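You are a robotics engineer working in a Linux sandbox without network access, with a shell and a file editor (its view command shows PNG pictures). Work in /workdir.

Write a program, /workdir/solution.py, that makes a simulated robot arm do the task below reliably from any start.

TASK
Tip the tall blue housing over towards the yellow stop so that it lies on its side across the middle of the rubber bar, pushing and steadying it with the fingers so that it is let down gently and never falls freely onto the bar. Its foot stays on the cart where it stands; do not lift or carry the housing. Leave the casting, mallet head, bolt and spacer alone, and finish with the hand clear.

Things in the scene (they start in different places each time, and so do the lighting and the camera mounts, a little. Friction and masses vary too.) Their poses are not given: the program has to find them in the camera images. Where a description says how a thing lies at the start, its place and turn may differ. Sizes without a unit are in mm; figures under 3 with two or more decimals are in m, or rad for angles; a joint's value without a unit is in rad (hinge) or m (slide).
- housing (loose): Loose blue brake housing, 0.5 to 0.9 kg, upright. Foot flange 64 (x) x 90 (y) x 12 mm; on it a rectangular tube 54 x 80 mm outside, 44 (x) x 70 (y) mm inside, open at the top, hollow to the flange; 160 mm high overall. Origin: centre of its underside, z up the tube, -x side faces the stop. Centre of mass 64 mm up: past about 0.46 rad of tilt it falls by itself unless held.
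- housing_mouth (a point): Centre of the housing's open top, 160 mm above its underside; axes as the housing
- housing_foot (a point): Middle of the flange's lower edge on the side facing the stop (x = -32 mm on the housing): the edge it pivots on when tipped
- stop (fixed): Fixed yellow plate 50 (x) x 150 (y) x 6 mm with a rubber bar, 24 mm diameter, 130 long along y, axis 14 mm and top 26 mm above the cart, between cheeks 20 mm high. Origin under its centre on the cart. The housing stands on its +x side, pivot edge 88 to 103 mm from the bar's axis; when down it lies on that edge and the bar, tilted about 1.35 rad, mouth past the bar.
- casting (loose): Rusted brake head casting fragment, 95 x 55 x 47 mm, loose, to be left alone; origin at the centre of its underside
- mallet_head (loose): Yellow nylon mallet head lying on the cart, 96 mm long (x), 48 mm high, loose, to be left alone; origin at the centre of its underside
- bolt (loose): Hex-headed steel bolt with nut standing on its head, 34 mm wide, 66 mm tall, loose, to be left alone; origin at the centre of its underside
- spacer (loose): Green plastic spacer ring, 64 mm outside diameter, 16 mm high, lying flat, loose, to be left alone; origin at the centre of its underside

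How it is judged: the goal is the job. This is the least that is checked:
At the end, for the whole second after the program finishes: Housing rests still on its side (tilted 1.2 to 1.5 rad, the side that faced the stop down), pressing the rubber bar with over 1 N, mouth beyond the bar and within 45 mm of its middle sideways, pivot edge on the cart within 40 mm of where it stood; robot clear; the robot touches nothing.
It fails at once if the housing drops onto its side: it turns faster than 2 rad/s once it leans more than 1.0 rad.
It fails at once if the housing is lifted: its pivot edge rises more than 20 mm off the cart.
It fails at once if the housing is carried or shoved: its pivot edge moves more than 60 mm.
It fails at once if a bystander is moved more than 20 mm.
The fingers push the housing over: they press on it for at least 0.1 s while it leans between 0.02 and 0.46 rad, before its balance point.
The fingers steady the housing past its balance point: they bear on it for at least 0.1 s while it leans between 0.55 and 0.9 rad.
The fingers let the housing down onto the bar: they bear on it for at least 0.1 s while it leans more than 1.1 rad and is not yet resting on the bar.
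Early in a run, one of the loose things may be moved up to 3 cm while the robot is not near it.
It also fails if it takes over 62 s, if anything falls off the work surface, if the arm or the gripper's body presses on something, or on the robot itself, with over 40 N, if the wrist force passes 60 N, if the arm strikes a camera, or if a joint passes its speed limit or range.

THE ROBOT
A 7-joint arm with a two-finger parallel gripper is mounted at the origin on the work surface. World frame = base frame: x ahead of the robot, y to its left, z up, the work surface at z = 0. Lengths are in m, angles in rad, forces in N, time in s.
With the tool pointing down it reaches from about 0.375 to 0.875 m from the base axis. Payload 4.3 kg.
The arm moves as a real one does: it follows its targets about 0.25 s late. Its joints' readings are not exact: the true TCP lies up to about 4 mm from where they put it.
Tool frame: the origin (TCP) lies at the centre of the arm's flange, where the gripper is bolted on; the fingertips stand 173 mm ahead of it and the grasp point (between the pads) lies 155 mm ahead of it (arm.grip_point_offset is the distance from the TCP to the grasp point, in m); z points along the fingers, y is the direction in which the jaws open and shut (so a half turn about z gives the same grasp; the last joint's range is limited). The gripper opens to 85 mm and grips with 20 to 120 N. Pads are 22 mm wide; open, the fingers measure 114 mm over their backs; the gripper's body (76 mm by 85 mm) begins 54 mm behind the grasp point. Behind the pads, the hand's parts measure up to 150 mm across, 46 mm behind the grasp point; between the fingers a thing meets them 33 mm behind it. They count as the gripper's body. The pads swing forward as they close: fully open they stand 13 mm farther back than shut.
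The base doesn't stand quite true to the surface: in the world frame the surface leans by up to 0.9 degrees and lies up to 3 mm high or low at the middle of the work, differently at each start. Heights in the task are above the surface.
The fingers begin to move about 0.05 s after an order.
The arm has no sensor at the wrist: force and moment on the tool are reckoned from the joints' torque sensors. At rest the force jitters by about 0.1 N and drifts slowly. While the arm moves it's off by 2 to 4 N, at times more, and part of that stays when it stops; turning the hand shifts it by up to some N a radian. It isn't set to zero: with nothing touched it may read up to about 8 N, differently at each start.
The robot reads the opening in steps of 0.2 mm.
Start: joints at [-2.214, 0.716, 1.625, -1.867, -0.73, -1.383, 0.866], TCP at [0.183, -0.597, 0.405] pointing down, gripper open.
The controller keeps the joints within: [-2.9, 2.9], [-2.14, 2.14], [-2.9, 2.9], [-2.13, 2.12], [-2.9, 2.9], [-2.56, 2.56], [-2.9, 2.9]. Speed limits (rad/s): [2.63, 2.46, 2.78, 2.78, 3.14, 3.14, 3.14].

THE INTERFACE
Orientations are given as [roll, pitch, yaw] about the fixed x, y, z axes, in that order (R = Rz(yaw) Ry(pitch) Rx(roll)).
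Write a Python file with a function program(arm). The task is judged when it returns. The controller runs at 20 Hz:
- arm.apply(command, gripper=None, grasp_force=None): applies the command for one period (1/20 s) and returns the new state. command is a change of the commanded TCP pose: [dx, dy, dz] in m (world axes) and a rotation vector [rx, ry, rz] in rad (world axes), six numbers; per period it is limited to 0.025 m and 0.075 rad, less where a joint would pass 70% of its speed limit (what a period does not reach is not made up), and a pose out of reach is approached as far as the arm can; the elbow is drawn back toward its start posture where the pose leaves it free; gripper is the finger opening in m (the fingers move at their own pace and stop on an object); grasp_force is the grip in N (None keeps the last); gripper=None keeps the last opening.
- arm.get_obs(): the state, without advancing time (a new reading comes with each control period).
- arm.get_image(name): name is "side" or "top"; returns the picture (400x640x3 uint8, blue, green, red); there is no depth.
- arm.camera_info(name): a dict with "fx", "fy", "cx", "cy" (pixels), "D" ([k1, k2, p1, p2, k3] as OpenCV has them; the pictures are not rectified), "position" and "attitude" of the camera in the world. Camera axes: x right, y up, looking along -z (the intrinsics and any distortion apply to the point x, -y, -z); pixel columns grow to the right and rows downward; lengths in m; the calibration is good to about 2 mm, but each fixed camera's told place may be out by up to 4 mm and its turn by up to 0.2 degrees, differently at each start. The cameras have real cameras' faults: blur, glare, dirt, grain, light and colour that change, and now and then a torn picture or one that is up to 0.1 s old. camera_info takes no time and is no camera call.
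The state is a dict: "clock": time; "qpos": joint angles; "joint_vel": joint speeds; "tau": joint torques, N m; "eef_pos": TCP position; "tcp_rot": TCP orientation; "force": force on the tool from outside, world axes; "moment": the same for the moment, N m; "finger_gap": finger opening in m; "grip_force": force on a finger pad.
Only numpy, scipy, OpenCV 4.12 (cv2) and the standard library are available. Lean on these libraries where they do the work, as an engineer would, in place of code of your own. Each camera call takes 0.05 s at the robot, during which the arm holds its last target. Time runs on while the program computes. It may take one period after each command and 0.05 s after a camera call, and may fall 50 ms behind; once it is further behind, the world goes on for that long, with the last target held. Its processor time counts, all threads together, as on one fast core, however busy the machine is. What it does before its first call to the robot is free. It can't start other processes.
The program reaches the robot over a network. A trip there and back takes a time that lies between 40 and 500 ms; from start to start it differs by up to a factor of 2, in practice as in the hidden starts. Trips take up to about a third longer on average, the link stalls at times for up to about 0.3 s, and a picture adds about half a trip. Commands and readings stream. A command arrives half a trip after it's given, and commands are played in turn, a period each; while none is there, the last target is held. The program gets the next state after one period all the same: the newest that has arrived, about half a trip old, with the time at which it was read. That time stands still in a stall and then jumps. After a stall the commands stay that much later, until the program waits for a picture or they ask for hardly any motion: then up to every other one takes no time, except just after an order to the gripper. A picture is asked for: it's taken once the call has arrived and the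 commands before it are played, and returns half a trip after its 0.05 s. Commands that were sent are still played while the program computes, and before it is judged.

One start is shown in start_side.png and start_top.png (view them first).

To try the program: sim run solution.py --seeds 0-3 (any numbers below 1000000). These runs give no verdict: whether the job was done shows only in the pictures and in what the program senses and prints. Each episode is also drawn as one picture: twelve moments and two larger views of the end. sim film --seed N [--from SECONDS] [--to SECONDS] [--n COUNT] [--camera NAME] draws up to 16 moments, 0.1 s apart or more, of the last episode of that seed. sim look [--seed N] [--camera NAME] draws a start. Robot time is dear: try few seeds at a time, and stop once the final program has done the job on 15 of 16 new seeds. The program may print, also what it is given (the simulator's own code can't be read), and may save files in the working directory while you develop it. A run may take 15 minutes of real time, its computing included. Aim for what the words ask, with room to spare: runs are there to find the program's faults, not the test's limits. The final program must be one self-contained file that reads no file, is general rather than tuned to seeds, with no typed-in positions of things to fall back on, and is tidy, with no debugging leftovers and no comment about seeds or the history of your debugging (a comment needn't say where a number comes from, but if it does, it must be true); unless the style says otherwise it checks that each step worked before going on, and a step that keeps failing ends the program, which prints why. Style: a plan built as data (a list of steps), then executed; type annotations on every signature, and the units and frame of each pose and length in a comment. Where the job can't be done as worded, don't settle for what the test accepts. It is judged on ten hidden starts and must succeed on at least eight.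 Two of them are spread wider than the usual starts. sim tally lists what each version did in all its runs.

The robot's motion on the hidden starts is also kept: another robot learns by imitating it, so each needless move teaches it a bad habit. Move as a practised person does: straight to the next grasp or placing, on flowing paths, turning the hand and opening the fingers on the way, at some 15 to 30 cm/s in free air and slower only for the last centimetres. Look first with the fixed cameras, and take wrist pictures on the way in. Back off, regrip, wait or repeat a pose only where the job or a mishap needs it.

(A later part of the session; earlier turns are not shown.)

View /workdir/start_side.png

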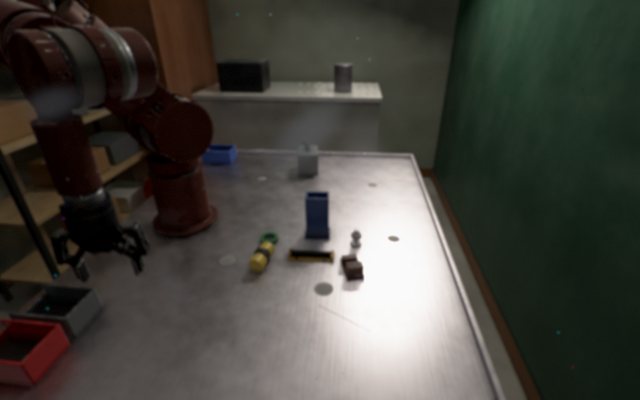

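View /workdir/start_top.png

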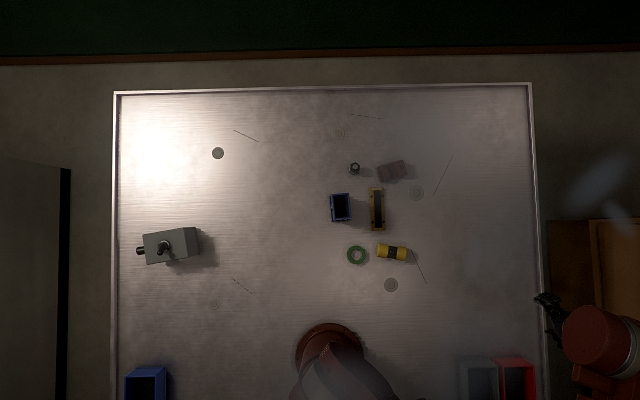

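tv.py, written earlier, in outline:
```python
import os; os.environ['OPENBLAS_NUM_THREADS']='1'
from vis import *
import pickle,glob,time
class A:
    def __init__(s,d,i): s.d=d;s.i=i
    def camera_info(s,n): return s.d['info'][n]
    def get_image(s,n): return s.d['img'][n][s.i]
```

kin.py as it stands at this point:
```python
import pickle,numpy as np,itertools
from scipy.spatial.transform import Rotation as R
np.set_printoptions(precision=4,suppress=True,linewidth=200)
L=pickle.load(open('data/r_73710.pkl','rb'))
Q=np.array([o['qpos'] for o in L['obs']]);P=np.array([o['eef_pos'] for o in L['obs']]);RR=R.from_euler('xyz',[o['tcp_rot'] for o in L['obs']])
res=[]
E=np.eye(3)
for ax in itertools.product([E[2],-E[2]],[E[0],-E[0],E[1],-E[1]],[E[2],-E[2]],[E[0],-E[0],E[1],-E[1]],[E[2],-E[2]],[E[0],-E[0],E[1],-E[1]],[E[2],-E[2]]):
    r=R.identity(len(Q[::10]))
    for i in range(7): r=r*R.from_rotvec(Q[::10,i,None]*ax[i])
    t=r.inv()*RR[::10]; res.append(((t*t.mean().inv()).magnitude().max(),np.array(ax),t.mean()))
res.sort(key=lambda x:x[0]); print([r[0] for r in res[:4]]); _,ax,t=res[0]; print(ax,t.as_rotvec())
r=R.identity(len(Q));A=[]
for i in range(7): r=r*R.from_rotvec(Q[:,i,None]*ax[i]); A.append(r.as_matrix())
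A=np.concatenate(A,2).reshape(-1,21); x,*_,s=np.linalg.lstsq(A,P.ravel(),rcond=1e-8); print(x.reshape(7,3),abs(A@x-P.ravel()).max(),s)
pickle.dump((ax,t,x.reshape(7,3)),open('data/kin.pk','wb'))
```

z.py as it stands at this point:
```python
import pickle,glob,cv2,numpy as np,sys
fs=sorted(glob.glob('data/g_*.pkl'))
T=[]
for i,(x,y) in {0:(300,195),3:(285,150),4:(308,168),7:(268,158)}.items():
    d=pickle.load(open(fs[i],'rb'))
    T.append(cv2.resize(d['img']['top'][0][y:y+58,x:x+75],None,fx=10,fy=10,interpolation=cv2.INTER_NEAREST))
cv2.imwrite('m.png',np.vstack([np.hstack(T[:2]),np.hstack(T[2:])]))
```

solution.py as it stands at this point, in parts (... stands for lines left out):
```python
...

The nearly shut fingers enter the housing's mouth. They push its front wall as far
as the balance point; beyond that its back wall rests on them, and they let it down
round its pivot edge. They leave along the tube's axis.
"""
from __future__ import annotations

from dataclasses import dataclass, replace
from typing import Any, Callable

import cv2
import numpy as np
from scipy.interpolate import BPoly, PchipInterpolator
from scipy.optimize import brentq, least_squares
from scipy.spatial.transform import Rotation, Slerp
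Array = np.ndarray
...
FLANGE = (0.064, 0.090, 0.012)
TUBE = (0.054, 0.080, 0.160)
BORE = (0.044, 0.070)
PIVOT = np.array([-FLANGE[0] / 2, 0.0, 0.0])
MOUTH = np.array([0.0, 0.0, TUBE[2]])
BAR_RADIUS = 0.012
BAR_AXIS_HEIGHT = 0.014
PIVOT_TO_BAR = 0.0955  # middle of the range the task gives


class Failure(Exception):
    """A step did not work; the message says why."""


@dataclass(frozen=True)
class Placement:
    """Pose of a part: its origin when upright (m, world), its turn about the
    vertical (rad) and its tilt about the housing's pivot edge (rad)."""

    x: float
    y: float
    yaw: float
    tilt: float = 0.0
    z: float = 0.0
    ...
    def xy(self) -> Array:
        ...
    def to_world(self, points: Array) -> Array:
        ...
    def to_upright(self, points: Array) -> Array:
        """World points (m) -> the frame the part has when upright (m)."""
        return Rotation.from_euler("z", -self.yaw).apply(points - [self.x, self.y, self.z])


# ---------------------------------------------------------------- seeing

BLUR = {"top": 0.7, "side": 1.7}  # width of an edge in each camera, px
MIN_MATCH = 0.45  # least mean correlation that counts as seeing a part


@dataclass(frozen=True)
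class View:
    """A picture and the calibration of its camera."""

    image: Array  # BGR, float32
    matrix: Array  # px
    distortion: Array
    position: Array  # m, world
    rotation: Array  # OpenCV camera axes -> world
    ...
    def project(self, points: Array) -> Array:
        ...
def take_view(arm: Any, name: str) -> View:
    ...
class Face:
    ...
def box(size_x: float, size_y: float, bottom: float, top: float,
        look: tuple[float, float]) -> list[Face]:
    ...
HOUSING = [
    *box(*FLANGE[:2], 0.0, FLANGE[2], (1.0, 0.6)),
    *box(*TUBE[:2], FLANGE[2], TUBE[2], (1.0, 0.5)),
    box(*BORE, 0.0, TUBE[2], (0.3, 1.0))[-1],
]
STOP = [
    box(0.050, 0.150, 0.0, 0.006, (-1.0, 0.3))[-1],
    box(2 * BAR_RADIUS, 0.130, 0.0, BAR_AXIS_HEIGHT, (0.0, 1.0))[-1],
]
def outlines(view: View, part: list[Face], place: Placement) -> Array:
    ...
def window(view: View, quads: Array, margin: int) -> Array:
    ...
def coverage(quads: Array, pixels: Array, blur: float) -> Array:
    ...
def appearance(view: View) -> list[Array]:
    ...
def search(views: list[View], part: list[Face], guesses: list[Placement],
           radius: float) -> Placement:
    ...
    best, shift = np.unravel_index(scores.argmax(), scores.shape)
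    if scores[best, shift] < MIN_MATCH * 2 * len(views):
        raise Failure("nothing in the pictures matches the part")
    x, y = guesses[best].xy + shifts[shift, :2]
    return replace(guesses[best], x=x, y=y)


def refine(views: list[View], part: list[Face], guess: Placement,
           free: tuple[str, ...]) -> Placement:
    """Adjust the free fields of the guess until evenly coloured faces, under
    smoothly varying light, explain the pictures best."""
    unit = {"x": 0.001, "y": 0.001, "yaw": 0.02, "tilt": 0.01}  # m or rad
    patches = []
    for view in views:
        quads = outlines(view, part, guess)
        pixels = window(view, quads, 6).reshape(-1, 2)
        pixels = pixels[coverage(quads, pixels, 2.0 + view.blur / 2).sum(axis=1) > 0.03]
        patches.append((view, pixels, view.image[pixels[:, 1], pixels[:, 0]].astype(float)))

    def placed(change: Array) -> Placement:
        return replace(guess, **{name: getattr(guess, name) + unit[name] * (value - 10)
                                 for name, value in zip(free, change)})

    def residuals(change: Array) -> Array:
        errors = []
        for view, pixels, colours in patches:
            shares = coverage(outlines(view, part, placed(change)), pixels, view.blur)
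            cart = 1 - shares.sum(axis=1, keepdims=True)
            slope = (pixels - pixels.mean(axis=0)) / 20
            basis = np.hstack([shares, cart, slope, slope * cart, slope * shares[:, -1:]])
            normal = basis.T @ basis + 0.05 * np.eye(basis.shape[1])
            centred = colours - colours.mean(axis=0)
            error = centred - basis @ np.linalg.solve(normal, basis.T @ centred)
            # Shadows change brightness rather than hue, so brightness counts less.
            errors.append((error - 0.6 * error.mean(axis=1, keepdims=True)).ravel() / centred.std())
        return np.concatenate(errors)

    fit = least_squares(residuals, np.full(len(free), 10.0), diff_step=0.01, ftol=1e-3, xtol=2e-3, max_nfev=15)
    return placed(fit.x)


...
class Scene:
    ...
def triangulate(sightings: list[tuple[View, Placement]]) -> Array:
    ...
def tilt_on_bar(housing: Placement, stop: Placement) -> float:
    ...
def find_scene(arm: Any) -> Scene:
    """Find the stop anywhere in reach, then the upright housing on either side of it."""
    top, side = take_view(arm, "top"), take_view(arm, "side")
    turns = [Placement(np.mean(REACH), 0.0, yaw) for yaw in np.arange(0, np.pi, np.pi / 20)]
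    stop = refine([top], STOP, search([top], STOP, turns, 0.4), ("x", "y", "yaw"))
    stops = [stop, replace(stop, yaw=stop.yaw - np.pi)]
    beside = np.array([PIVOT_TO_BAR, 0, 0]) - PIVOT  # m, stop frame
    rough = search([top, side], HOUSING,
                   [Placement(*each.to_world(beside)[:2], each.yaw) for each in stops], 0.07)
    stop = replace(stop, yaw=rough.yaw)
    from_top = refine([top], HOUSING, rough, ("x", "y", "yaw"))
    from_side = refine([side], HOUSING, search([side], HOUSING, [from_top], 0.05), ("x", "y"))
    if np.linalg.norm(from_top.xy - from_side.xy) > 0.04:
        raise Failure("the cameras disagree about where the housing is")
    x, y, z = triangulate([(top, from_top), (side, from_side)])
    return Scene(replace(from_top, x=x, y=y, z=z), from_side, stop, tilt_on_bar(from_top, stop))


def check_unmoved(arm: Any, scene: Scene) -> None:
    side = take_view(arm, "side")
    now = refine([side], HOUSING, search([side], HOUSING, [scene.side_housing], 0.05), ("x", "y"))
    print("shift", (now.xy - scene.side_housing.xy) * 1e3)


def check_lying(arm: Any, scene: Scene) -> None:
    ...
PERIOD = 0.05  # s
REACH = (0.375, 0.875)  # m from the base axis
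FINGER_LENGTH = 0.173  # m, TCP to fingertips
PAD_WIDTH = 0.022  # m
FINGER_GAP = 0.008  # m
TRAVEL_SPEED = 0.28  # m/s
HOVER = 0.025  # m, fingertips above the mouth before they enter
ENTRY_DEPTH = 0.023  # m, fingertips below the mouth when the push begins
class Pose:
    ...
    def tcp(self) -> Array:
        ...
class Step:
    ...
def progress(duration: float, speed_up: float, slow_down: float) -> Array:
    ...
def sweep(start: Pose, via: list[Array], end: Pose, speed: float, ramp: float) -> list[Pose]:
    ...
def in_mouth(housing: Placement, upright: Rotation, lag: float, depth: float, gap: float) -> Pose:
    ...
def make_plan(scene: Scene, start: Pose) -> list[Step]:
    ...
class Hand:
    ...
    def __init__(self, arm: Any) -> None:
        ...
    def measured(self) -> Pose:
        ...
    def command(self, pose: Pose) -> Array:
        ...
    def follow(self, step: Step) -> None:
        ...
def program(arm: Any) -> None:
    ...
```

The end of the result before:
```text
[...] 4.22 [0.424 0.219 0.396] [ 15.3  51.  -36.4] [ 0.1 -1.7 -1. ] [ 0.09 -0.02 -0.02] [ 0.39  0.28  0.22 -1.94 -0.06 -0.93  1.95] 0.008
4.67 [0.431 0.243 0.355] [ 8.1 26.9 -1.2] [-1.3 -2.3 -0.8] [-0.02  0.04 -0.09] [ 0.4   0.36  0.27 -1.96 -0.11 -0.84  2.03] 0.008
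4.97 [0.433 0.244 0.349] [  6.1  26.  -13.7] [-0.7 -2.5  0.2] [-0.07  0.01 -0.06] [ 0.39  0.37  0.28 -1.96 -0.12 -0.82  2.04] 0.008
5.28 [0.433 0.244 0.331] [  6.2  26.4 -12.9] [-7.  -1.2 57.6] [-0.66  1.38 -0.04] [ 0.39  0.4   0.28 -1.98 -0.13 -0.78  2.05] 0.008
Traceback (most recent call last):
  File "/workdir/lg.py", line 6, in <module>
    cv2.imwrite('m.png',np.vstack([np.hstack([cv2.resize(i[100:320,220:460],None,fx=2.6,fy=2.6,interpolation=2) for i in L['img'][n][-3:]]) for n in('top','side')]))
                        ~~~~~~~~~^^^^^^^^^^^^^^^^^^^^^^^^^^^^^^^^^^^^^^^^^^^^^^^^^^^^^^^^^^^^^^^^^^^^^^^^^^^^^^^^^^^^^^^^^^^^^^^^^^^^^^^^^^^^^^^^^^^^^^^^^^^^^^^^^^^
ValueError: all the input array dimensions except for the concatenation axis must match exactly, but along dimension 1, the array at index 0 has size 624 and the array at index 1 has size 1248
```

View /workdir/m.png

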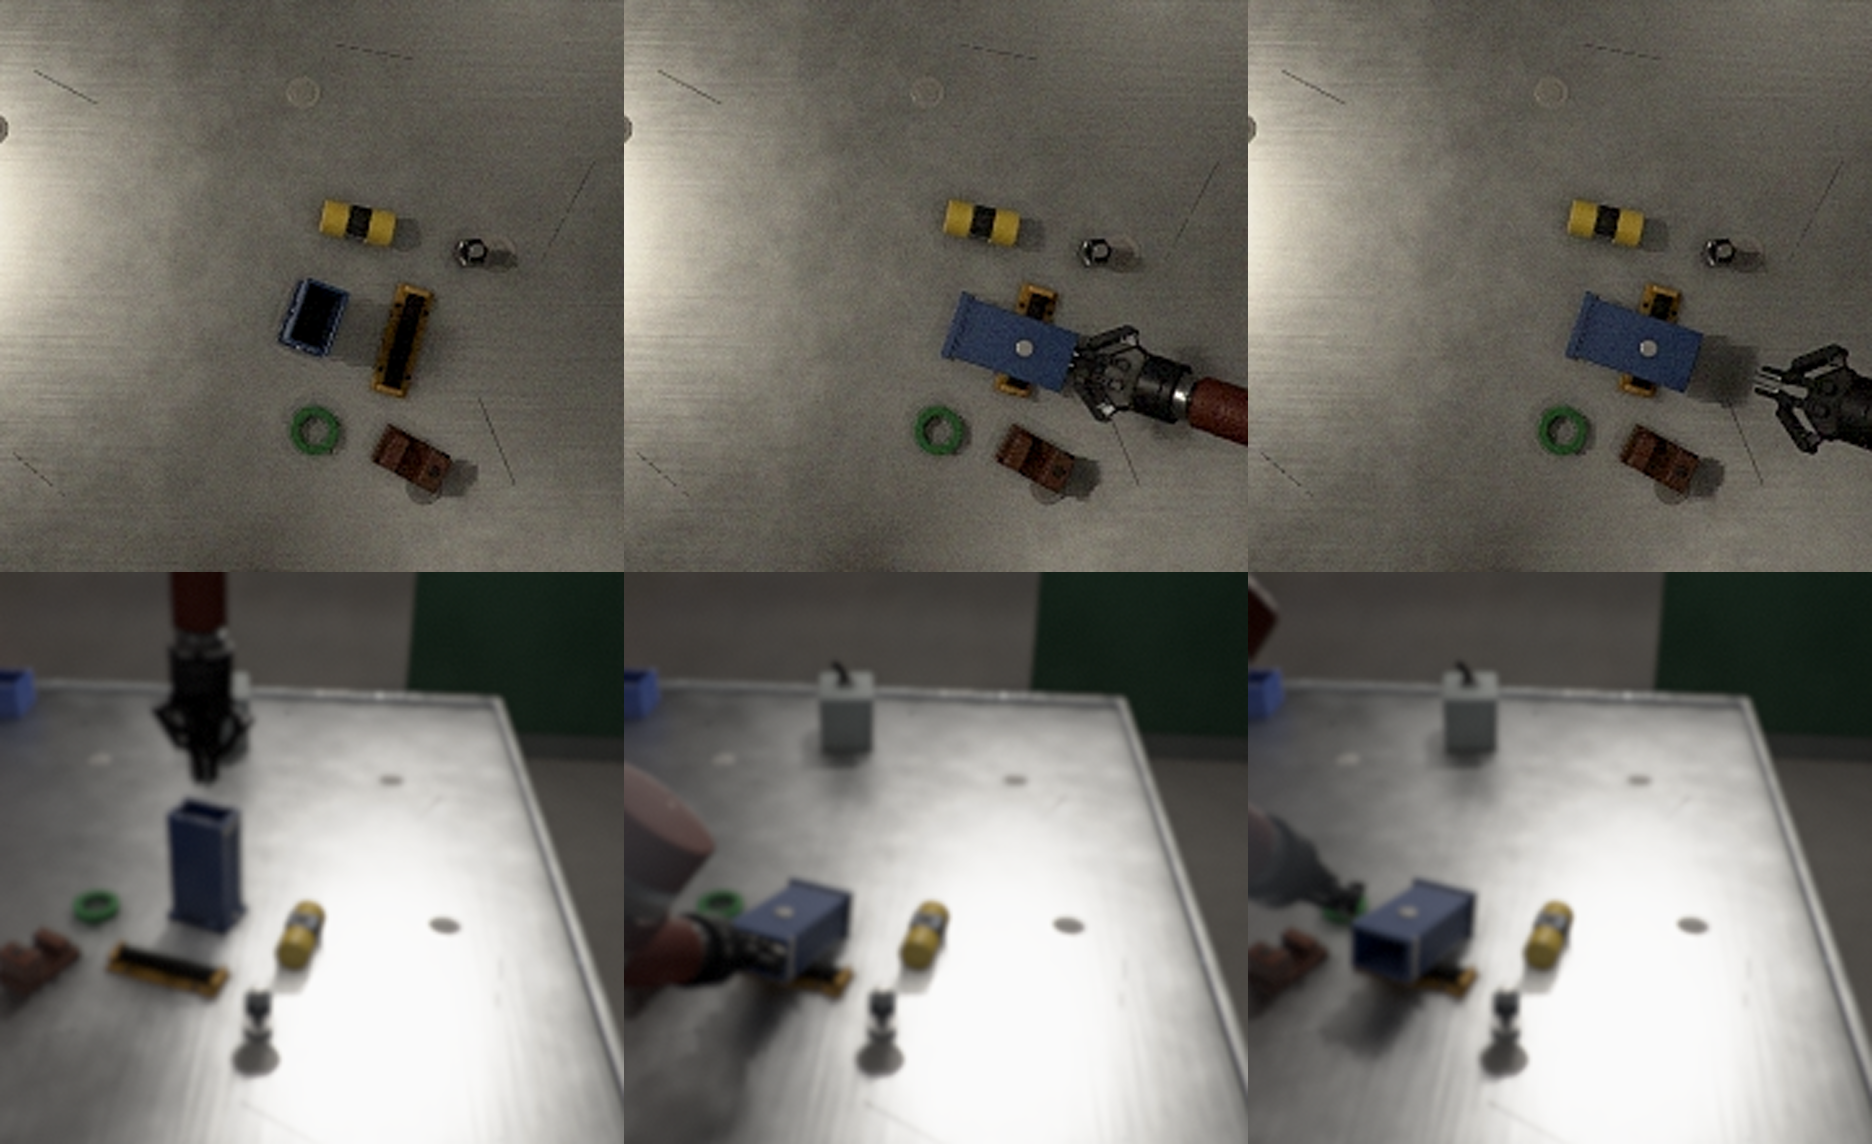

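```bash
cd /workdir; python3 - <<'E'
s=open('solution.py').read()
s=s[:s.index('def check_unmoved')]
s=s.replace('''class Failure(Exception):
    """A step did not work; the message says why."""
''','''class Failure(Exception):
    """A step did not work; the message says why."""


class Setback(Failure):
    """A failure after which it is worth looking again and starting over."""
''')
s=s.replace('''middle of the range the task gives
''','''middle of the range the task gives

# The robot.
PERIOD = 0.05  # s
REACH = (0.375, 0.875)  # m from the base axis
FINGER_LENGTH = 0.173  # m, TCP to fingertips along tool z
HAND_LENGTH = 0.372  # m, wrist joint to fingertips along tool z
PAD_WIDTH = 0.022  # m, along tool x
UP = np.array([0.0, 0.0, 1.0])  # world
''')
s=s.replace('''    from_side = refine([side], HOUSING, search([side], HOUSING, [from_top], 0.05), ("x", "y"))
''','''    from_side = track(side, from_top, ("x", "y"))
    again = track(take_view(arm, "top"), from_top, ("x", "y"))
    if np.linalg.norm(from_top.xy - again.xy) > 0.002:
        raise Failure("two pictures from above disagree about where the housing is")
''')
s=s.replace('''@dataclass(frozen=True)
class Scene:
    housing: Placement  # from both cameras together
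''','''def track(view: View, expected: Placement, free: tuple[str, ...]) -> Placement:
    """The housing as one picture places it, within 0.06 m of where it is expected."""
    return refine(view, HOUSING, search([view], HOUSING, [expected], 0.06), free)


@dataclass(frozen=True)
class Scene:
    housing: Placement  # from both cameras together
    top_housing: Placement  # as the top camera alone places it
''')
s=s.replace('''    return Scene(replace(from_top, x=x, y=y, z=z), from_side, stop, tilt_on_bar(from_top, stop))''',
'''    return Scene(replace(from_top, x=x, y=y, z=z), from_top, from_side, stop,
                 tilt_on_bar(from_top, stop))''')
s=s.replace('refine([top],','refine(top,')
a=s.index('def refine('); b=s.index('def track(')
s=s[:a]+'''def refine(view: View, part: list[Face], guess: Placement, free: tuple[str, ...]) -> Placement:
    """Adjust the free fields of the guess until evenly coloured faces, under
    smoothly varying light, explain the picture best."""
    unit = {"x": 0.01, "y": 0.01, "yaw": 0.2, "tilt": 0.1}  # m or rad
    quads = outlines(view, part, guess)
    pixels = window(view, quads, 6).reshape(-1, 2)
    pixels = pixels[coverage(quads, pixels, 2.0 + view.blur / 2).sum(axis=1) > 0.03]
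    slope = (pixels - pixels.mean(axis=0)) / 20
    colours = view.image[pixels[:, 1], pixels[:, 0]].astype(float)
    colours -= colours.mean(axis=0)

    def placed(values: Array) -> Placement:
        """The guess, changed by (value - 1) units in each free field."""
        return replace(guess, **{name: getattr(guess, name) + unit[name] * (value - 1)
                                 for name, value in zip(free, values)})

    def residuals(values: Array) -> Array:
        shares = coverage(outlines(view, part, placed(values)), pixels, view.blur)
        cart = 1 - shares.sum(axis=1, keepdims=True)
        basis = np.hstack([shares, cart, slope, slope * cart, slope * shares[:, -1:]])
        normal = basis.T @ basis + 0.05 * np.eye(basis.shape[1])
        error = colours - basis @ np.linalg.solve(normal, basis.T @ colours)
        # Shadows change brightness rather than hue, so brightness counts less.
        return (error - 0.6 * error.mean(axis=1, keepdims=True)).ravel()

    return placed(least_squares(residuals, np.ones(len(free)), diff_step=0.01,
                                ftol=1e-3, xtol=2e-3, max_nfev=15).x)


'''+s[b:]
s+='''def insist(look: Callable[[], Any]) -> Any:
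    """Repeat a look that fails, since a single picture may be spoilt."""
    for _ in range(LOOKS - 1):
        with suppress(Failure):
            return look()
    return look()


# ---------------------------------------------------------------- moving

FINGER_GAP = 0.006  # m


@dataclass(frozen=True)
class Pose:
    tip: Array  # midway between the fingertips, m, world
    turn: Rotation  # tool axes -> world

    def behind(self, length: float) -> Array:
        """The point (m, world) on the hand's axis, length (m) behind the fingertips."""
        return self.tip - self.turn.apply([0, 0, length])

    def change_to(self, other: Pose) -> Array:
        """Shift of the TCP (m, world) and rotation vector (rad, world) to the other pose."""
        return np.append(other.behind(FINGER_LENGTH) - self.behind(FINGER_LENGTH),
                         (other.turn * self.turn.inv()).as_rotvec())


def progress(duration: float, speed_up: float, slow_down: float) -> Array:
    """Share of a path done after each period, with smooth ramps (all times in s)."""
    times = np.arange(PERIOD / 2, duration, PERIOD)
    ramp = np.clip(np.minimum(times / speed_up, (duration - times) / slow_down), 0, 1)
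    done = np.cumsum(1 - np.cos(np.pi * ramp))
    return done / done[-1]


def swing(start: Array, end: Array) -> float:
    """Turn (rad) about the base axis from one point (m, world) to another."""
    return float(np.arctan2(end[1], end[0]) - np.arctan2(start[1], start[0]))


def sweep(start: Pose, via: list[Array], end: Pose, speed: float, ramp: float) -> list[Pose]:
    """Bezier path of the fingertips (via: m, world) at speed (m/s), with ramps (s).
    The hand turns the way that is shorter for the last joint."""
    knots = np.linspace(0, 1, 200)
    curve = BPoly(np.array([start.tip, *via, end.tip])[:, None], [0, 1])
    length = np.append(0, np.cumsum(np.linalg.norm(np.diff(curve(knots), axis=0), axis=1)))  # m
    done = progress(length[-1] / speed + ramp, ramp, ramp)
    tips = curve(np.interp(done * length[-1], length, knots))
    base_turn = swing(start.tip, end.tip) * UP  # rad, world
    own_turn = Slerp([0, 1], Rotation.concatenate(
        [start.turn, Rotation.from_rotvec(-base_turn) * end.turn]))
    turns = Rotation.from_rotvec(np.outer(done, base_turn)) * own_turn(done)
    return [Pose(tip, turn) for tip, turn in zip(tips, turns)]


class Hand:
    """Streams poses to the arm and remembers the last one commanded."""

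    def __init__(self, arm: Any) -> None:
        self.arm = arm
        self.target = self.measured()

    def measured(self) -> Pose:
        state = self.arm.get_obs()
        turn = Rotation.from_euler("xyz", state["tcp_rot"])
        return Pose(state["eef_pos"] + turn.apply([0, 0, FINGER_LENGTH]), turn)

    def force(self) -> Array:
        """Force on the tool (N, world), with an unknown offset."""
        return np.array(self.arm.get_obs()["force"])

    def move(self, path: list[Pose]) -> None:
        for pose in path:
            self.arm.apply(self.target.change_to(pose), gripper=FINGER_GAP)
            self.target = pose

    def settle(self) -> None:
        """Let the arm stop, and reckon further moves from where it really is."""
        self.move([self.target] * 10)
        for _ in range(20):
            if np.abs(self.arm.get_obs()["joint_vel"]).max() < 0.005:
                break
            self.move([self.target])
        self.target = self.measured()


# ---------------------------------------------------------------- checking

def on_target(hand: Hand, tolerance: float) -> bool:
    """Whether the fingertips are within tolerance (m) of the vertical through their
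    target. The arm runs late, so they may still be on their way down it."""
    now, goal = hand.measured(), hand.target
    return bool(np.linalg.norm((now.tip - goal.tip)[:2]) < tolerance
                and np.linalg.norm(now.change_to(goal)[3:]) < 0.08)


def check_above_mouth(hand: Hand, scene: Scene) -> None:
    """The housing has not been moved, and the hand has arrived over it."""
    def unmoved() -> None:
        now = track(take_view(hand.arm, "side"), scene.side_housing, ("x", "y"))
        shift = np.linalg.norm(now.xy - scene.side_housing.xy)  # m
        if shift > 0.007:
            raise Setback(f"the housing has moved by {shift * 1000:.0f} mm")

    insist(unmoved)
    if not on_target(hand, 0.004):
        goal = hand.target
        hand.settle()
        hand.move(sweep(hand.target, [], goal, 0.1, 0.2) + [goal] * 8)
        if not on_target(hand, 0.004):
            raise Setback("the hand does not arrive over the mouth")


def check_entered(hand: Hand, scene: Scene) -> None:
    """The fingers, which have met nothing, are in line with the bore."""
    offset = scene.housing.to_upright(hand.measured().tip)[:2]  # m, housing frame
    if np.linalg.norm(offset) > 0.008:
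        raise Setback("the fingers have strayed from the middle of the mouth")


def check_lying(hand: Hand, scene: Scene) -> None:
    """The housing lies across the bar with its foot where it stood."""
    def lying() -> None:
        now = track(take_view(hand.arm, "top"), replace(scene.top_housing, tilt=scene.rest_tilt),
                    ("x", "y", "yaw", "tilt"))
        slip = np.linalg.norm(now.to_world(PIVOT) - scene.top_housing.to_world(PIVOT))  # m
        mouth = scene.stop.to_upright(now.to_world(MOUTH))  # m, stop frame
        seen = (f"tilt {now.tilt:.2f} rad, foot moved {slip * 1000:.0f} mm, mouth "
                f"{-mouth[0] * 1000:.0f} mm past the bar and {abs(mouth[1]) * 1000:.0f} mm aside")
        if not (1.2 < now.tilt < 1.5 and slip < 0.04 and mouth[0] < 0 and abs(mouth[1]) < 0.045):
            raise Failure(f"the housing does not lie as it should: {seen}")
        print(f"Housing down: {seen}.")

    insist(lying)


def check_finished(hand: Hand, scene: Scene) -> None:
    """The housing has stayed on the bar and the hand is clear of it."""
    check_lying(hand, scene)
    mouth = replace(scene.housing, tilt=scene.rest_tilt).to_world(MOUTH)  # m, world
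    if np.linalg.norm(hand.measured().tip - mouth) < 0.05:
        raise Failure("the hand is still at the housing's mouth")


# ---------------------------------------------------------------- planning

TRAVEL_SPEED = 0.28  # m/s
HOVER = 0.022  # m, fingertips above the mouth before they enter
CENTRED = (BORE[0] - PAD_WIDTH) / 2  # m, from centred pads to the front and back walls
MIN_WRIST_RADIUS = 0.49  # m from the base axis; nearer in, the elbow runs out of range
MAX_LEAN = 0.35  # rad, sideways lean of the hand that still fits the bore
MAX_LAST_JOINT = 2.7  # rad, leaves a margin to the joint's limit
ATTEMPTS = 3


@dataclass(frozen=True)
class Step:
    name: str
    path: list[Pose]  # one pose for each control period
    force_limit: float  # N, change of force that stops the step
    check: Callable[[Hand, Scene], None]  # raises Failure unless the step worked
    escape: Callable[[int], list[Pose]]  # way to free air, given how many poses were sent


def in_mouth(housing: Placement, upright: Rotation, lag: float, depth: float, gap: float) -> Pose:
    """Hand pose with the fingertips depth (m) inside the mouth and gap (m) off the front wall,
    the hand tipped lag (rad) less than the housing. upright is its turn before tipping."""
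    across = gap + (PAD_WIDTH * np.cos(lag) - BORE[0]) / 2  # m, housing frame
    pivot_axis = np.array([np.sin(housing.yaw), -np.cos(housing.yaw), 0])  # world
    return Pose(housing.to_world(MOUTH + [across, 0, -depth]),
                Rotation.from_rotvec(pivot_axis * (housing.tilt - lag)) * upright)


def tipping_arc(scene: Scene, upright: Rotation, shares: Array) -> list[Pose]:
    """Hand poses at the given shares of the housing's way down to the bar."""
    # The fingers stand aslant in the bore at the balance point, so that the housing has
    # little play to rock through. They straighten near the bar, to come free of both walls.
    keys = np.array([
        # housing's tilt (rad), then lag (rad), depth (m) and gap (m) as for in_mouth
        [0.00, 0.00, 0.023, CENTRED],
        [0.20, 0.20, 0.026, 0.005],
        [0.42, 0.42, 0.029, 0.003],
        [0.65, 0.48, 0.028, 0.004],
        [scene.rest_tilt, 0.36, 0.024, 0.009],
    ])
    hold = PchipInterpolator(keys[:, 0], keys[:, 1:])
    return [in_mouth(replace(scene.housing, tilt=tilt), upright, *hold(tilt))
            for tilt in scene.rest_tilt * shares]


def entry_turn(scene: Scene, start: Pose, last_joint: float) -> Rotation:
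    """The hand's turn (tool -> world) for entering the mouth; last_joint in rad.
    The jaws open along the pivot edge, which keeps the hand's wide side off the cart."""
    housing = scene.housing
    start_yaw = start.turn.as_euler("xyz")[2]
    spin = (housing.yaw - start_yaw + np.pi / 2) % np.pi - np.pi / 2  # rad, about world z
    needed = last_joint + swing(start.tip, housing.xy) - spin
    if abs(needed) > MAX_LAST_JOINT:
        spin += np.copysign(np.pi, needed)
    plumb = Rotation.from_euler("xyz", [np.pi, 0, start_yaw + spin])

    # Close to the base the hand leans along the pivot edge, to keep the wrist farther out.
    wrists = [pose.behind(HAND_LENGTH)[:2] for pose in tipping_arc(scene, plumb, np.linspace(0, 1, 12))]
    lean = np.clip((MIN_WRIST_RADIUS - np.linalg.norm(wrists, axis=1).min()) / HAND_LENGTH, 0, MAX_LEAN)
    back = np.array([np.cos(housing.yaw), np.sin(housing.yaw), 0])  # housing's x axis, world
    outward = np.sign(np.cross(back, UP)[:2] @ housing.xy)
    return Rotation.from_rotvec(outward * lean * back) * plumb


def make_plan(scene: Scene, start: Pose, last_joint: float) -> list[Step]:
    """The whole job from the start pose; last_joint in rad."""
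    upright = entry_turn(scene, start, last_joint)
    hover = in_mouth(scene.housing, upright, 0.0, -HOVER, CENTRED)
    # The way there bends round the base: a chord would fold the elbow to its limit.
    bend = (start.tip + hover.tip) / 2 + 0.05 * UP  # m, world
    bend[:2] /= np.cos(swing(start.tip, hover.tip) / 2) ** 2
    travel = sweep(start, [bend, hover.tip + 0.08 * UP, hover.tip + 0.07 * UP], hover,
                   TRAVEL_SPEED, 0.6)
    arc = tipping_arc(scene, upright, progress(3.6, 0.5, 1.2))
    entry = sweep(hover, [], arc[0], 0.06, 0.2)

    lying = replace(scene.housing, tilt=scene.rest_tilt)
    axis = [lying.to_world(MOUTH + [0, 0, out]) for out in (0.0, 0.025, 0.05, 0.06)]  # m, world
    leave = sweep(arc[-1], axis, Pose(axis[-1] + 0.08 * UP, arc[-1].turn), 0.16, 0.7)

    def back_out(sent: int) -> list[Pose]:
        return leave if sent == len(arc) else (entry + arc[:sent])[::-1]

    return [
        Step("travel to the mouth", travel, 25.0, check_above_mouth, lambda sent: []),
        Step("enter the mouth", entry, 12.0, check_entered, lambda sent: entry[:sent][::-1]),
        Step("tip the housing and let it down", arc, 25.0, check_lying, back_out),
        Step("draw the hand clear", leave, np.inf, check_finished, lambda sent: []),
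    ]


def execute(step: Step, hand: Hand, scene: Scene) -> None:
    """Carry out and check one step. If it fails, get the hand free and say why."""
    unloaded, sent = hand.force(), 0
    try:
        for sent, pose in enumerate(step.path, 1):
            hand.move([pose])
            force = np.linalg.norm(hand.force() - unloaded)  # N
            if force > step.force_limit:
                raise Setback(f"the hand met a force of {force:.0f} N")
        step.check(hand, scene)
    except Failure as failure:
        hand.move(step.escape(sent))
        raise type(failure)(f"could not {step.name}: {failure}") from None


def stand_aside(hand: Hand, home: Pose) -> None:
    """Swing back towards home until the cameras see the housing again."""
    hand.settle()
    here = hand.target
    away = Rotation.from_rotvec(np.copysign(0.7, swing(here.tip, home.tip)) * UP)
    raised = here.tip + 0.05 * UP  # m, world
    hand.move(sweep(here, [raised], Pose(away.apply(raised), away * here.turn), TRAVEL_SPEED, 0.5))
    hand.settle()


def program(arm: Any) -> None:
    hand = Hand(arm)
    home = hand.target
    for attempt in range(ATTEMPTS):
        if attempt:
            stand_aside(hand, home)
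        try:
            scene = insist(lambda: find_scene(arm))
            for step in make_plan(scene, hand.target, arm.get_obs()["qpos"][-1]):
                execute(step, hand, scene)
            return
        except Setback as setback:
            print(f"Attempt {attempt + 1}: {setback}.")
        except Failure as failure:
            print(f"Stopped: {failure}.")
            return
    print(f"Stopped: all {ATTEMPTS} attempts failed.")
'''
s=s.replace('from dataclasses','from contextlib import suppress\nfrom dataclasses').replace("seeing a part\n","seeing a part\nLOOKS = 3  # tries at a look before it counts as failed\n")
open('solution.py','w').write(s)
E
cat > emu.py <<'E'
import pickle,numpy as np,itertools
from solution import *
import solution as S
R=Rotation
np.set_printoptions(precision=2,suppress=True,linewidth=200)
ax,t,X=pickle.load(open('data/kin.pk','rb')); T=t.as_matrix()
off=np.array([[0,.1104,.3646],[0,0,.4922],[0,-.09,0],[0,0,.3912],[0,-.0692,0],[0,0,.1994],[0,0,0]])
def fk(q):
    r=np.eye(3);p=np.zeros(3);A=[];O=[]
    for i in range(7):
        A.append(r@ax[i]);O.append(p); r=r@cv2.Rodrigues(ax[i]*q[i])[0]; p=p+r@off[i]
    A=np.array(A); return p,r@T,np.vstack([np.cross(A,p-np.array(O)).T,A.T])
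q0=np.array([-2.2144,.7162,1.6243,-1.8671,-.7299,-1.3833,.8659]);lim=np.array([2.9,2.14,2.9,2.13,2.9,2.56,2.9]);vl=np.array([2.63,2.46,2.78,2.78,3.14,3.14,3.14])
def run(path,k=.05):
    q=q0.copy();Q=[];Er=[]
    for ps in path:
        P=ps.behind(.173);M=ps.turn.as_matrix()
        J=fk(q)[2]; q=q+(np.eye(7)-np.linalg.pinv(J)@J)@(q0-q)*k
        for it in range(6):
            q=np.clip(q,-lim,lim);p,r,J=fk(q); e=np.append(P-p,R.from_matrix(M@r.T).as_rotvec())
            if abs(e).max()<1e-4:break
            d=J.T@np.linalg.solve(J@J.T+1e-5*np.eye(6),e); b=(abs(q)>=lim)&(d*q>0)
            if b.any(): J[:,b]=0; d=J.T@np.linalg.solve(J@J.T+1e-4*np.eye(6),e)
            q=q+d
        Q.append(q);Er.append(np.linalg.norm(e[:3]))
    return np.array(Q),np.array(Er)
p,r,_=fk(q0);print(p);st=Pose(p+r@[0,0,.173],R.from_matrix(r))
for x,y,yaw in [(.586,.004,1.238)]+list(itertools.product((.39,.45,.55,.65,.76),(-.12,.08,.3),(1.1,1.35,1.65,2.0))):
    h=Placement(x,y,yaw);sc=Scene(h,h,h,h,1.35);pl=make_plan(sc,st,q0[6]);n=len(pl[0].path)
    Q,Er=run(sum([s.path for s in pl],[]));V=(abs(np.diff(Q,axis=0))/.05/vl).max(1)
    print(x,y,yaw,'lean %.2f'%np.arccos(-pl[1].path[0].turn.as_matrix()[2,2].clip(-1,1)),'v %.2f %.2f err %.1f'%(V[:n].max(),V[n:].max(),Er.max()*1e3),'q7 %.2f %.2f q4 %.2f %.2f q6 %.2f'%(Q[:,6].min(),Q[:,6].max(),Q[:,3].min(),Q[:,3].max(),Q[:,5].max()),Q[n+18],Q[-len(pl[3].path)])
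E
python3 emu.py
cat > tv2.py <<'E'
from solution import *
import pickle,glob
from tv import A
for f in sorted(glob.glob('data/g_*.pkl')):
    d=pickle.load(open(f,'rb')); X=[]
    for i in range(len(d['img']['top'])):
        s=find_scene(A(d,i)); X.append([*s.top_housing.xy,*s.side_housing.xy])
    print((np.ptp(X,axis=0)*1e3).round(1),((s.housing.xy-s.top_housing.xy)*1e3).round(1),round(s.housing.z*1e3,1),round(s.rest_tilt,3))
for k in (73710,17335):
    d=pickle.load(open(f'data/r_{k}.pkl','rb')); s=find_scene(A(d,0))
    for i in(1,2):
        class H: arm=A(d,i)
        check_lying(H,s)
E
python3 tv2.py
```

```text
[ 0.18 -0.6   0.4 ]
0.586 0.004 1.238 lean 0.00 v 0.20 0.44 err 0.1 q7 -1.06 0.87 q4 -2.13 -1.87 q6 -0.73 [-1.    1.    1.78 -2.11 -0.97 -1.45 -0.11] [-1.75  1.69  1.79 -2.02 -0.77 -1.25 -1.02]
0.39 -0.12 1.1 lean 0.24 v 0.66 0.33 err 0.1 q7 0.87 2.12 q4 -2.13 -1.72 q6 -0.90 [-0.77  0.4   0.71 -2.13 -0.2  -0.94  2.11] [-1.88  1.2   1.25 -1.87 -0.22 -1.32  1.41]
0.39 -0.12 1.35 lean 0.22 v 0.63 0.33 err 0.1 q7 0.87 1.92 q4 -2.13 -1.46 q6 -0.92 [-0.67  0.39  0.63 -2.13 -0.24 -0.93  1.9 ] [-1.71  1.28  1.3  -1.66 -0.31 -1.56  1.38]
0.39 -0.12 1.65 lean 0.22 v 0.60 0.34 err 0.1 q7 0.87 1.67 q4 -2.13 -1.12 q6 -0.92 [-0.56  0.39  0.54 -2.13 -0.28 -0.92  1.66] [-1.47  1.36  1.34 -1.4  -0.41 -1.84  1.3 ]
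0.39 -0.12 2.0 lean 0.22 v 0.62 0.38 err 0.1 q7 0.87 1.43 q4 -2.13 -0.61 q6 -0.87 [-0.38  0.39  0.38 -2.13 -0.31 -0.87  1.35] [-1.18  1.43  1.39 -1.12 -0.57 -2.13  1.14]
0.39 0.08 1.1 lean 0.35 v 1.11 0.33 err 0.1 q7 -2.15 0.87 q4 -2.13 -1.87 q6 -0.87 [-0.52  0.43  0.89 -2.13 -0.09 -0.97 -0.68] [-1.44  0.95  0.84 -2.13  0.2  -0.94 -2.09]
0.39 0.08 1.35 lean 0.34 v 0.93 0.43 err 0.1 q7 -1.68 0.87 q4 -2.13 -1.86 q6 -0.93 [-0.5   0.45  0.95 -2.13 -0.18 -1.02 -0.79] [-1.73  1.53  1.64 -2.13 -0.49 -1.4  -1.21]
0.39 0.08 1.65 lean 0.26 v 0.50 0.34 err 0.1 q7 0.87 2.07 q4 -2.13 -1.68 q6 -0.93 [-0.24  0.4   0.68 -2.13 -0.19 -0.95  2.05] [-1.38  1.25  1.31 -1.84 -0.28 -1.4   1.46]
0.39 0.08 2.0 lean 0.25 v 0.49 0.36 err 0.1 q7 0.87 1.80 q4 -2.13 -1.32 q6 -0.94 [-0.11  0.4   0.58 -2.13 -0.25 -0.94  1.79] [-1.11  1.35  1.36 -1.55 -0.39 -1.73  1.38]
0.39 0.3 1.1 lean 0.35 v 0.24 0.55 err 15.3 q7 -2.90 0.87 q4 -2.13 -1.75 q6 -0.73 [-0.49  0.73  1.54 -2.13 -0.44 -1.05  0.17] [-0.42  0.98 -0.06 -2.13  1.17 -1.08 -2.9 ]
0.39 0.3 1.35 lean 0.35 v 0.24 0.64 err 0.1 q7 -2.27 0.87 q4 -2.13 -1.74 q6 -0.76 [-0.53  1.07  1.85 -2.11 -0.67 -1.43  0.26] [-0.82  0.92  0.68 -2.13  0.55 -0.8  -2.27]
0.39 0.3 1.65 lean 0.21 v 0.25 0.34 err 0.1 q7 -1.79 0.87 q4 -2.13 -1.75 q6 -0.74 [-0.34  0.66  1.48 -2.13 -0.53 -1.12 -0.22] [-1.07  1.1   1.21 -2.13 -0.06 -0.84 -1.67]
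0.39 0.3 2.0 lean 0.03 v 0.46 0.33 err 0.1 q7 0.87 2.30 q4 -2.13 -1.77 q6 -0.69 [ 0.19  0.39  0.73 -2.13 -0.35 -0.77  2.29] [-1.01  1.25  1.36 -1.95 -0.27 -1.07  1.54]
0.45 -0.12 1.1 lean 0.09 v 0.69 0.33 err 0.1 q7 0.87 2.24 q4 -2.13 -1.76 q6 -0.76 [-0.74  0.39  0.73 -2.13 -0.3  -0.82  2.22] [-1.87  1.19  1.27 -1.9  -0.19 -1.14  1.43]
0.45 -0.12 1.35 lean 0.07 v 0.67 0.35 err 0.1 q7 0.87 1.97 q4 -2.13 -1.48 q6 -0.78 [-0.64  0.38  0.62 -2.13 -0.29 -0.79  1.96] [-1.72  1.28  1.33 -1.67 -0.29 -1.41  1.41]
0.45 -0.12 1.65 lean 0.07 v 0.66 0.34 err 0.1 q7 0.87 1.69 q4 -2.13 -1.06 q6 -0.78 [-0.61  0.38  0.6  -2.13 -0.31 -0.78  1.68] [-1.47  1.38  1.38 -1.36 -0.4  -1.75  1.32]
0.45 -0.12 2.0 lean 0.07 v 0.65 11.42 err 310.3 q7 0.17 1.45 q4 -2.13 0.39 q6 -0.77 [-0.55  0.38  0.54 -2.13 -0.32 -0.77  1.35] [-1.15  1.47  1.47 -0.97 -0.58 -2.13  1.15]
0.45 0.08 1.1 lean 0.34 v 0.25 0.35 err 0.1 q7 -1.81 0.87 q4 -2.13 -1.86 q6 -0.84 [-0.9   0.73  1.54 -2.13 -0.46 -1.19 -0.2 ] [-1.55  1.08  1.14 -2.13 -0.02 -0.92 -1.73]
0.45 0.08 1.35 lean 0.18 v 0.76 0.41 err 0.1 q7 -1.67 0.87 q4 -2.13 -1.87 q6 -0.80 [-0.51  0.44  0.99 -2.13 -0.31 -0.93 -0.69] [-1.71  1.47  1.61 -2.13 -0.5  -1.21 -1.23]
0.45 0.08 1.65 lean 0.09 v 0.54 0.36 err 0.1 q7 0.87 2.10 q4 -2.13 -1.65 q6 -0.79 [-0.24  0.38  0.66 -2.13 -0.28 -0.82  2.09] [-1.4   1.26  1.34 -1.82 -0.28 -1.29  1.47]
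0.45 0.08 2.0 lean 0.09 v 0.53 0.35 err 0.1 q7 0.87 1.77 q4 -2.13 -1.21 q6 -0.81 [-0.18  0.38  0.61 -2.13 -0.3  -0.81  1.76] [-1.12  1.37  1.4  -1.47 -0.39 -1.68  1.38]
0.45 0.3 1.1 lean 0.35 v 0.21 0.87 err 0.1 q7 -2.66 0.87 q4 -2.13 -1.76 q6 -0.68 [-0.56  1.08  1.8  -2.02 -0.71 -1.41  0.37] [-0.63  0.92  0.32 -2.13  1.02 -0.86 -2.65]
0.45 0.3 1.35 lean 0.31 v 0.22 1.22 err 0.1 q7 -1.89 0.87 q4 -2.13 -1.75 q6 -0.70 [-0.5   1.09  1.8  -1.98 -0.74 -1.51  0.18] [-1.    1.    1.   -2.13  0.27 -0.71 -1.89]
0.45 0.3 1.65 lean 0.05 v 0.53 0.35 err 0.1 q7 -1.78 0.87 q4 -2.13 -1.80 q6 -0.60 [-0.3   0.59  1.35 -2.13 -0.65 -1.01 -0.23] [-1.11  1.12  1.26 -2.13 -0.09 -0.71 -1.64]
0.45 0.3 2.0 lean 0.00 v 0.41 0.28 err 0.1 q7 0.87 2.56 q4 -2.13 -1.65 q6 -0.77 [-0.14  0.49  1.11 -2.13 -0.58 -0.87  2.46] [-0.99  1.32  1.42 -1.81 -0.34 -1.17  1.59]
0.55 -0.12 1.1 lean 0.00 v 0.27 0.24 err 0.1 q7 0.87 2.69 q4 -2.13 -1.72 q6 -0.75 [-1.07  0.6   1.33 -2.11 -0.71 -1.    2.69] [-1.79  1.25  1.34 -1.86 -0.25 -1.02  1.56]
0.55 -0.12 1.35 lean 0.00 v 0.24 0.19 err 0.1 q7 0.87 2.48 q4 -2.13 -1.34 q6 -1.01 [-1.1   0.62  1.38 -2.12 -0.74 -1.02  2.47] [-1.61  1.35  1.4  -1.54 -0.34 -1.38  1.5 ]
0.55 -0.12 1.65 lean 0.00 v 0.23 0.30 err 0.1 q7 0.87 2.20 q4 -2.13 -0.70 q6 -1.05 [-1.12  0.64  1.42 -2.13 -0.75 -1.05  2.2 ] [-1.33  1.45  1.47 -1.11 -0.46 -1.81  1.37]
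0.55 -0.12 2.0 lean 0.00 v 0.22 32.52 err 1334.8 q7 -0.93 2.90 q4 -2.13 2.50 q6 -1.05 [-1.12  0.64  1.42 -2.13 -0.75 -1.05  1.85] [-1.27  1.84  2.07 -1.33 -0.61 -2.44  1.85]
0.55 0.08 1.1 lean 0.10 v 0.21 0.56 err 0.1 q7 -1.85 0.87 q4 -2.13 -1.87 q6 -0.60 [-0.9   1.    1.8  -2.1  -0.87 -1.45  0.12] [-1.49  1.04  1.13 -2.13  0.12 -0.65 -1.79]
0.55 0.08 1.35 lean 0.00 v 0.94 0.45 err 0.1 q7 -1.42 0.87 q4 -2.13 -1.87 q6 -0.63 [-0.7   0.57  1.31 -2.13 -0.69 -0.97 -0.35] [-1.69  1.64  1.74 -2.11 -0.72 -1.16 -1.03]
0.55 0.08 1.65 lean 0.00 v 0.24 0.21 err 0.1 q7 0.87 2.52 q4 -2.13 -1.46 q6 -0.93 [-0.7   0.57  1.31 -2.13 -0.69 -0.97  2.49] [-1.32  1.35  1.41 -1.65 -0.35 -1.3   1.54]
0.55 0.08 2.0 lean 0.00 v 0.23 0.27 err 0.1 q7 0.87 2.20 q4 -2.13 -0.79 q6 -0.97 [-0.7   0.58  1.31 -2.13 -0.69 -0.97  2.14] [-1.01  1.46  1.49 -1.16 -0.47 -1.79  1.39]
0.55 0.3 1.1 lean 0.35 v 0.18 1.24 err 0.1 q7 -1.99 0.87 q4 -2.13 -1.66 q6 -0.55 [-0.48  1.16  1.72 -1.71 -0.8  -1.58  0.2 ] [-1.01  1.02  1.03 -2.13  0.37 -0.55 -1.83]
0.55 0.3 1.35 lean 0.05 v 0.18 1.21 err 0.1 q7 -1.91 0.87 q4 -2.13 -1.77 q6 -0.45 [-0.44  1.03  1.71 -1.93 -0.97 -1.49  0.16] [-1.03  1.01  1.07 -2.13  0.35 -0.47 -1.91]
0.55 0.3 1.65 lean 0.00 v 0.18 0.91 err 0.1 q7 -0.98 0.87 q4 -2.13 -1.79 q6 -0.76 [-0.45  1.03  1.73 -1.98 -1.02 -1.49 -0.09] [-1.24  1.7   1.78 -2.05 -0.83 -1.17 -0.93]
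0.55 0.3 2.0 lean 0.00 v 0.19 0.17 err 0.1 q7 0.87 2.55 q4 -1.96 -1.27 q6 -1.15 [-0.35  0.8   1.44 -1.95 -0.86 -1.22  2.55] [-0.86  1.42  1.48 -1.46 -0.42 -1.39  1.6 ]
0.65 -0.12 1.1 lean 0.00 v 0.18 0.19 err 0.1 q7 -1.13 0.87 q4 -1.98 -1.65 q6 -1.29 [-1.07  1.06  1.69 -1.87 -1.05 -1.52 -0.28] [-1.75  1.73  1.83 -1.77 -0.8  -1.37 -1.07]
0.65 -0.12 1.35 lean 0.00 v 0.20 0.17 err 0.1 q7 0.87 2.44 q4 -1.87 -1.06 q6 -1.18 [-0.95  0.81  1.34 -1.83 -0.85 -1.23  2.44] [-1.43  1.43  1.46 -1.28 -0.41 -1.48  1.55]
0.65 -0.12 1.65 lean 0.00 v 0.19 44.96 err 1170.3 q7 -0.15 8.69 q4 -2.13 1.94 q6 -0.78 [-0.98  0.84  1.39 -1.84 -0.87 -1.26  2.17] [-1.02  1.56  1.77 -0.49 -0.81 -2.14  1.29]
0.65 -0.12 2.0 lean 0.00 v 0.19 51.76 err 1224.0 q7 -2.90 5.96 q4 -4.44 2.13 q6 2.81 [-1.    0.87  1.44 -1.84 -0.9  -1.3   1.85] [-1.19  1.74  2.47 -1.15 -1.17 -2.4   1.63]
0.65 0.08 1.1 lean 0.00 v 0.18 1.45 err 0.1 q7 -1.30 0.87 q4 -2.13 -1.79 q6 -0.47 [-0.77  1.04  1.68 -1.89 -1.03 -1.5   0.03] [-1.52  1.22  1.38 -2.13 -0.36 -0.55 -1.26]
0.65 0.08 1.35 lean 0.00 v 0.18 0.19 err 0.1 q7 -1.07 0.87 q4 -2.04 -1.76 q6 -1.24 [-0.78  1.05  1.7  -1.89 -1.04 -1.52 -0.22] [-1.5   1.73  1.83 -1.87 -0.83 -1.3  -1.01]
0.65 0.08 1.65 lean 0.00 v 0.19 0.17 err 0.1 q7 0.87 2.47 q4 -1.87 -1.10 q6 -1.19 [-0.68  0.82  1.38 -1.85 -0.86 -1.24  2.47] [-1.15  1.43  1.48 -1.32 -0.42 -1.47  1.57]
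0.65 0.08 2.0 lean 0.00 v 0.19 32.61 err 1295.2 q7 -2.90 2.15 q4 -1.87 2.13 q6 2.56 [-0.7   0.85  1.44 -1.86 -0.89 -1.28  2.15] [-0.51  1.52  1.99 -0.   -1.21 -2.32  0.98]
0.65 0.3 1.1 lean 0.10 v 0.18 1.92 err 0.1 q7 -2.03 0.87 q4 -2.13 -1.50 q6 -0.27 [-0.37  1.12  1.63 -1.59 -1.02 -1.6   0.15] [-1.    1.03  1.11 -2.13  0.44 -0.27 -1.83]
0.65 0.3 1.35 lean 0.00 v 0.19 1.40 err 0.1 q7 -0.96 0.87 q4 -2.13 -1.58 q6 -0.45 [-0.36  1.09  1.62 -1.68 -1.09 -1.57 -0.02] [-1.18  1.32  1.45 -2.13 -0.65 -0.53 -0.94]
0.65 0.3 1.65 lean 0.00 v 0.19 0.18 err 0.1 q7 -1.09 0.87 q4 -1.87 -1.58 q6 -1.26 [-0.37  1.11  1.64 -1.68 -1.1  -1.58 -0.32] [-1.08  1.72  1.83 -1.73 -0.84 -1.31 -1.03]
0.65 0.3 2.0 lean 0.00 v 0.19 0.28 err 0.1 q7 0.87 2.38 q4 -1.87 -0.63 q6 -1.36 [-0.3   0.95  1.41 -1.65 -0.95 -1.39  2.38] [-0.66  1.51  1.58 -0.98 -0.54 -1.68  1.55]
0.76 -0.12 1.1 lean 0.00 v 0.19 0.17 err 0.1 q7 -1.19 0.87 q4 -1.87 -1.38 q6 -1.33 [-0.85  1.14  1.58 -1.46 -1.14 -1.62 -0.48] [-1.52  1.7   1.84 -1.49 -0.83 -1.39 -1.13]
0.76 -0.12 1.35 lean 0.00 v 0.20 1.59 err 9.1 q7 0.87 2.33 q4 -1.87 -0.14 q6 -1.38 [-0.78  1.    1.33 -1.43 -0.97 -1.45  2.33] [-1.17  1.52  1.6  -0.83 -0.56 -1.7   1.55]
0.76 -0.12 1.65 lean 0.00 v 0.20 129.21 err 1415.4 q7 -2.90 2.05 q4 -1.87 2.38 q6 -1.38 [-0.79  1.02  1.37 -1.43 -0.99 -1.47  2.05] [-2.9  -2.14  2.9   2.37  1.37 -2.56 -2.9 ]
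0.76 -0.12 2.0 lean 0.00 v 0.20 49.25 err 1376.1 q7 -3.65 5.71 q4 -7.49 2.58 q6 3.26 [-0.81  1.04  1.41 -1.44 -1.02 -1.5   1.71] [-2.9  -2.04 -2.57  1.95  2.14 -2.56 -2.9 ]
0.76 0.08 1.1 lean 0.00 v 0.19 0.19 err 0.1 q7 -0.82 0.87 q4 -1.99 -1.40 q6 -1.00 [-0.6   1.13  1.58 -1.49 -1.13 -1.61 -0.2 ] [-1.48  1.7   1.76 -1.96 -0.99 -1.01 -0.75]
0.76 0.08 1.35 lean 0.00 v 0.19 0.17 err 0.1 q7 -1.16 0.87 q4 -1.87 -1.40 q6 -1.32 [-0.6   1.14  1.59 -1.49 -1.14 -1.62 -0.45] [-1.28  1.7   1.84 -1.53 -0.83 -1.37 -1.11]
0.76 0.08 1.65 lean 0.00 v 0.20 11.01 err 334.4 q7 0.62 2.32 q4 -1.87 0.97 q6 -1.38 [-0.54  1.01  1.37 -1.46 -0.99 -1.46  2.32] [-0.86  1.54  1.65 -0.74 -0.62 -1.79  1.52]
0.76 0.08 2.0 lean 0.00 v 0.20 44.11 err 1323.8 q7 -4.09 2.90 q4 -1.94 2.45 q6 2.84 [-0.55  1.03  1.41 -1.46 -1.01 -1.49  1.98] [ 2.9   2.14 -2.53  2.13  2.9   2.56  2.9 ]
0.76 0.3 1.1 lean 0.00 v 0.20 1.96 err 0.1 q7 -1.23 0.87 q4 -2.13 -1.12 q6 -0.12 [-0.21  1.18  1.54 -1.23 -1.19 -1.67 -0.07] [-1.    1.15  1.23 -2.13 -0.64 -0.12 -0.77]
0.76 0.3 1.35 lean 0.00 v 0.20 0.19 err 0.1 q7 -0.82 0.87 q4 -1.87 -1.12 q6 -1.00 [-0.22  1.18  1.55 -1.23 -1.2  -1.68 -0.32] [-1.11  1.69  1.76 -1.85 -1.01 -1.   -0.76]
0.76 0.3 1.65 lean 0.00 v 0.20 0.15 err 0.1 q7 -1.27 0.87 q4 -1.87 -1.12 q6 -1.38 [-0.22  1.19  1.56 -1.23 -1.2  -1.68 -0.61] [-0.86  1.68  1.85 -1.27 -0.83 -1.46 -1.21]
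0.76 0.3 2.0 lean 0.00 v 0.20 179.99 err 1412.5 q7 -2.90 26.99 q4 -6.68 5.36 q6 3.39 [-0.18  1.12  1.41 -1.21 -1.09 -1.59  2.14] [ 2.9  -1.78 -0.62  0.17  2.11  2.41 -2.15]
[0.1 0.  0.1 0.6] [ 2.3 -2.1] -1.9 1.338
[0.  0.  0.  0.2] [ 2.6 -0.8] -1.2 1.346
[0.1 0.1 0.  0.3] [-0.9 -2.9] -1.8 1.354
[0.  0.  0.  0.1] [-1.1 -0.3] -0.2 1.364
[0.  0.  0.7 0.4] [0.  0.2] 0.1 1.358
[0.  0.  0.  0.1] [ 1.7 -1.1] -0.9 1.334
[0.  0.1 0.2 0.8] [2.8 0.9] 0.4 1.369
[0.  0.  0.  0.1] [-0.8  0.7] 0.7 1.344
[0.  0.  0.4 1.1] [-0.1  0.9] 0.7 1.353
[0.2 0.1 0.1 0.3] [-4.8 -2.1] -1.1 1.36
[0.  0.1 0.1 0.3] [-0.3 -0.4] -0.3 1.365
[0.  0.  0.5 0.2] [3.3 0.2] -0.1 1.341
[0.  0.  0.4 0.8] [-3.1 -0.2] 0.2 1.347
[0.1 0.1 0.1 0.2] [-1.1 -2. ] -1.5 1.338
Housing down: tilt 1.35 rad, foot moved 5 mm, mouth 56 mm past the bar and 6 mm aside.
Housing down: tilt 1.35 rad, foot moved 5 mm, mouth 55 mm past the bar and 6 mm aside.
Housing down: tilt 1.34 rad, foot moved 2 mm, mouth 54 mm past the bar and 17 mm aside.
Housing down: tilt 1.35 rad, foot moved 1 mm, mouth 54 mm past the bar and 17 mm aside.
```

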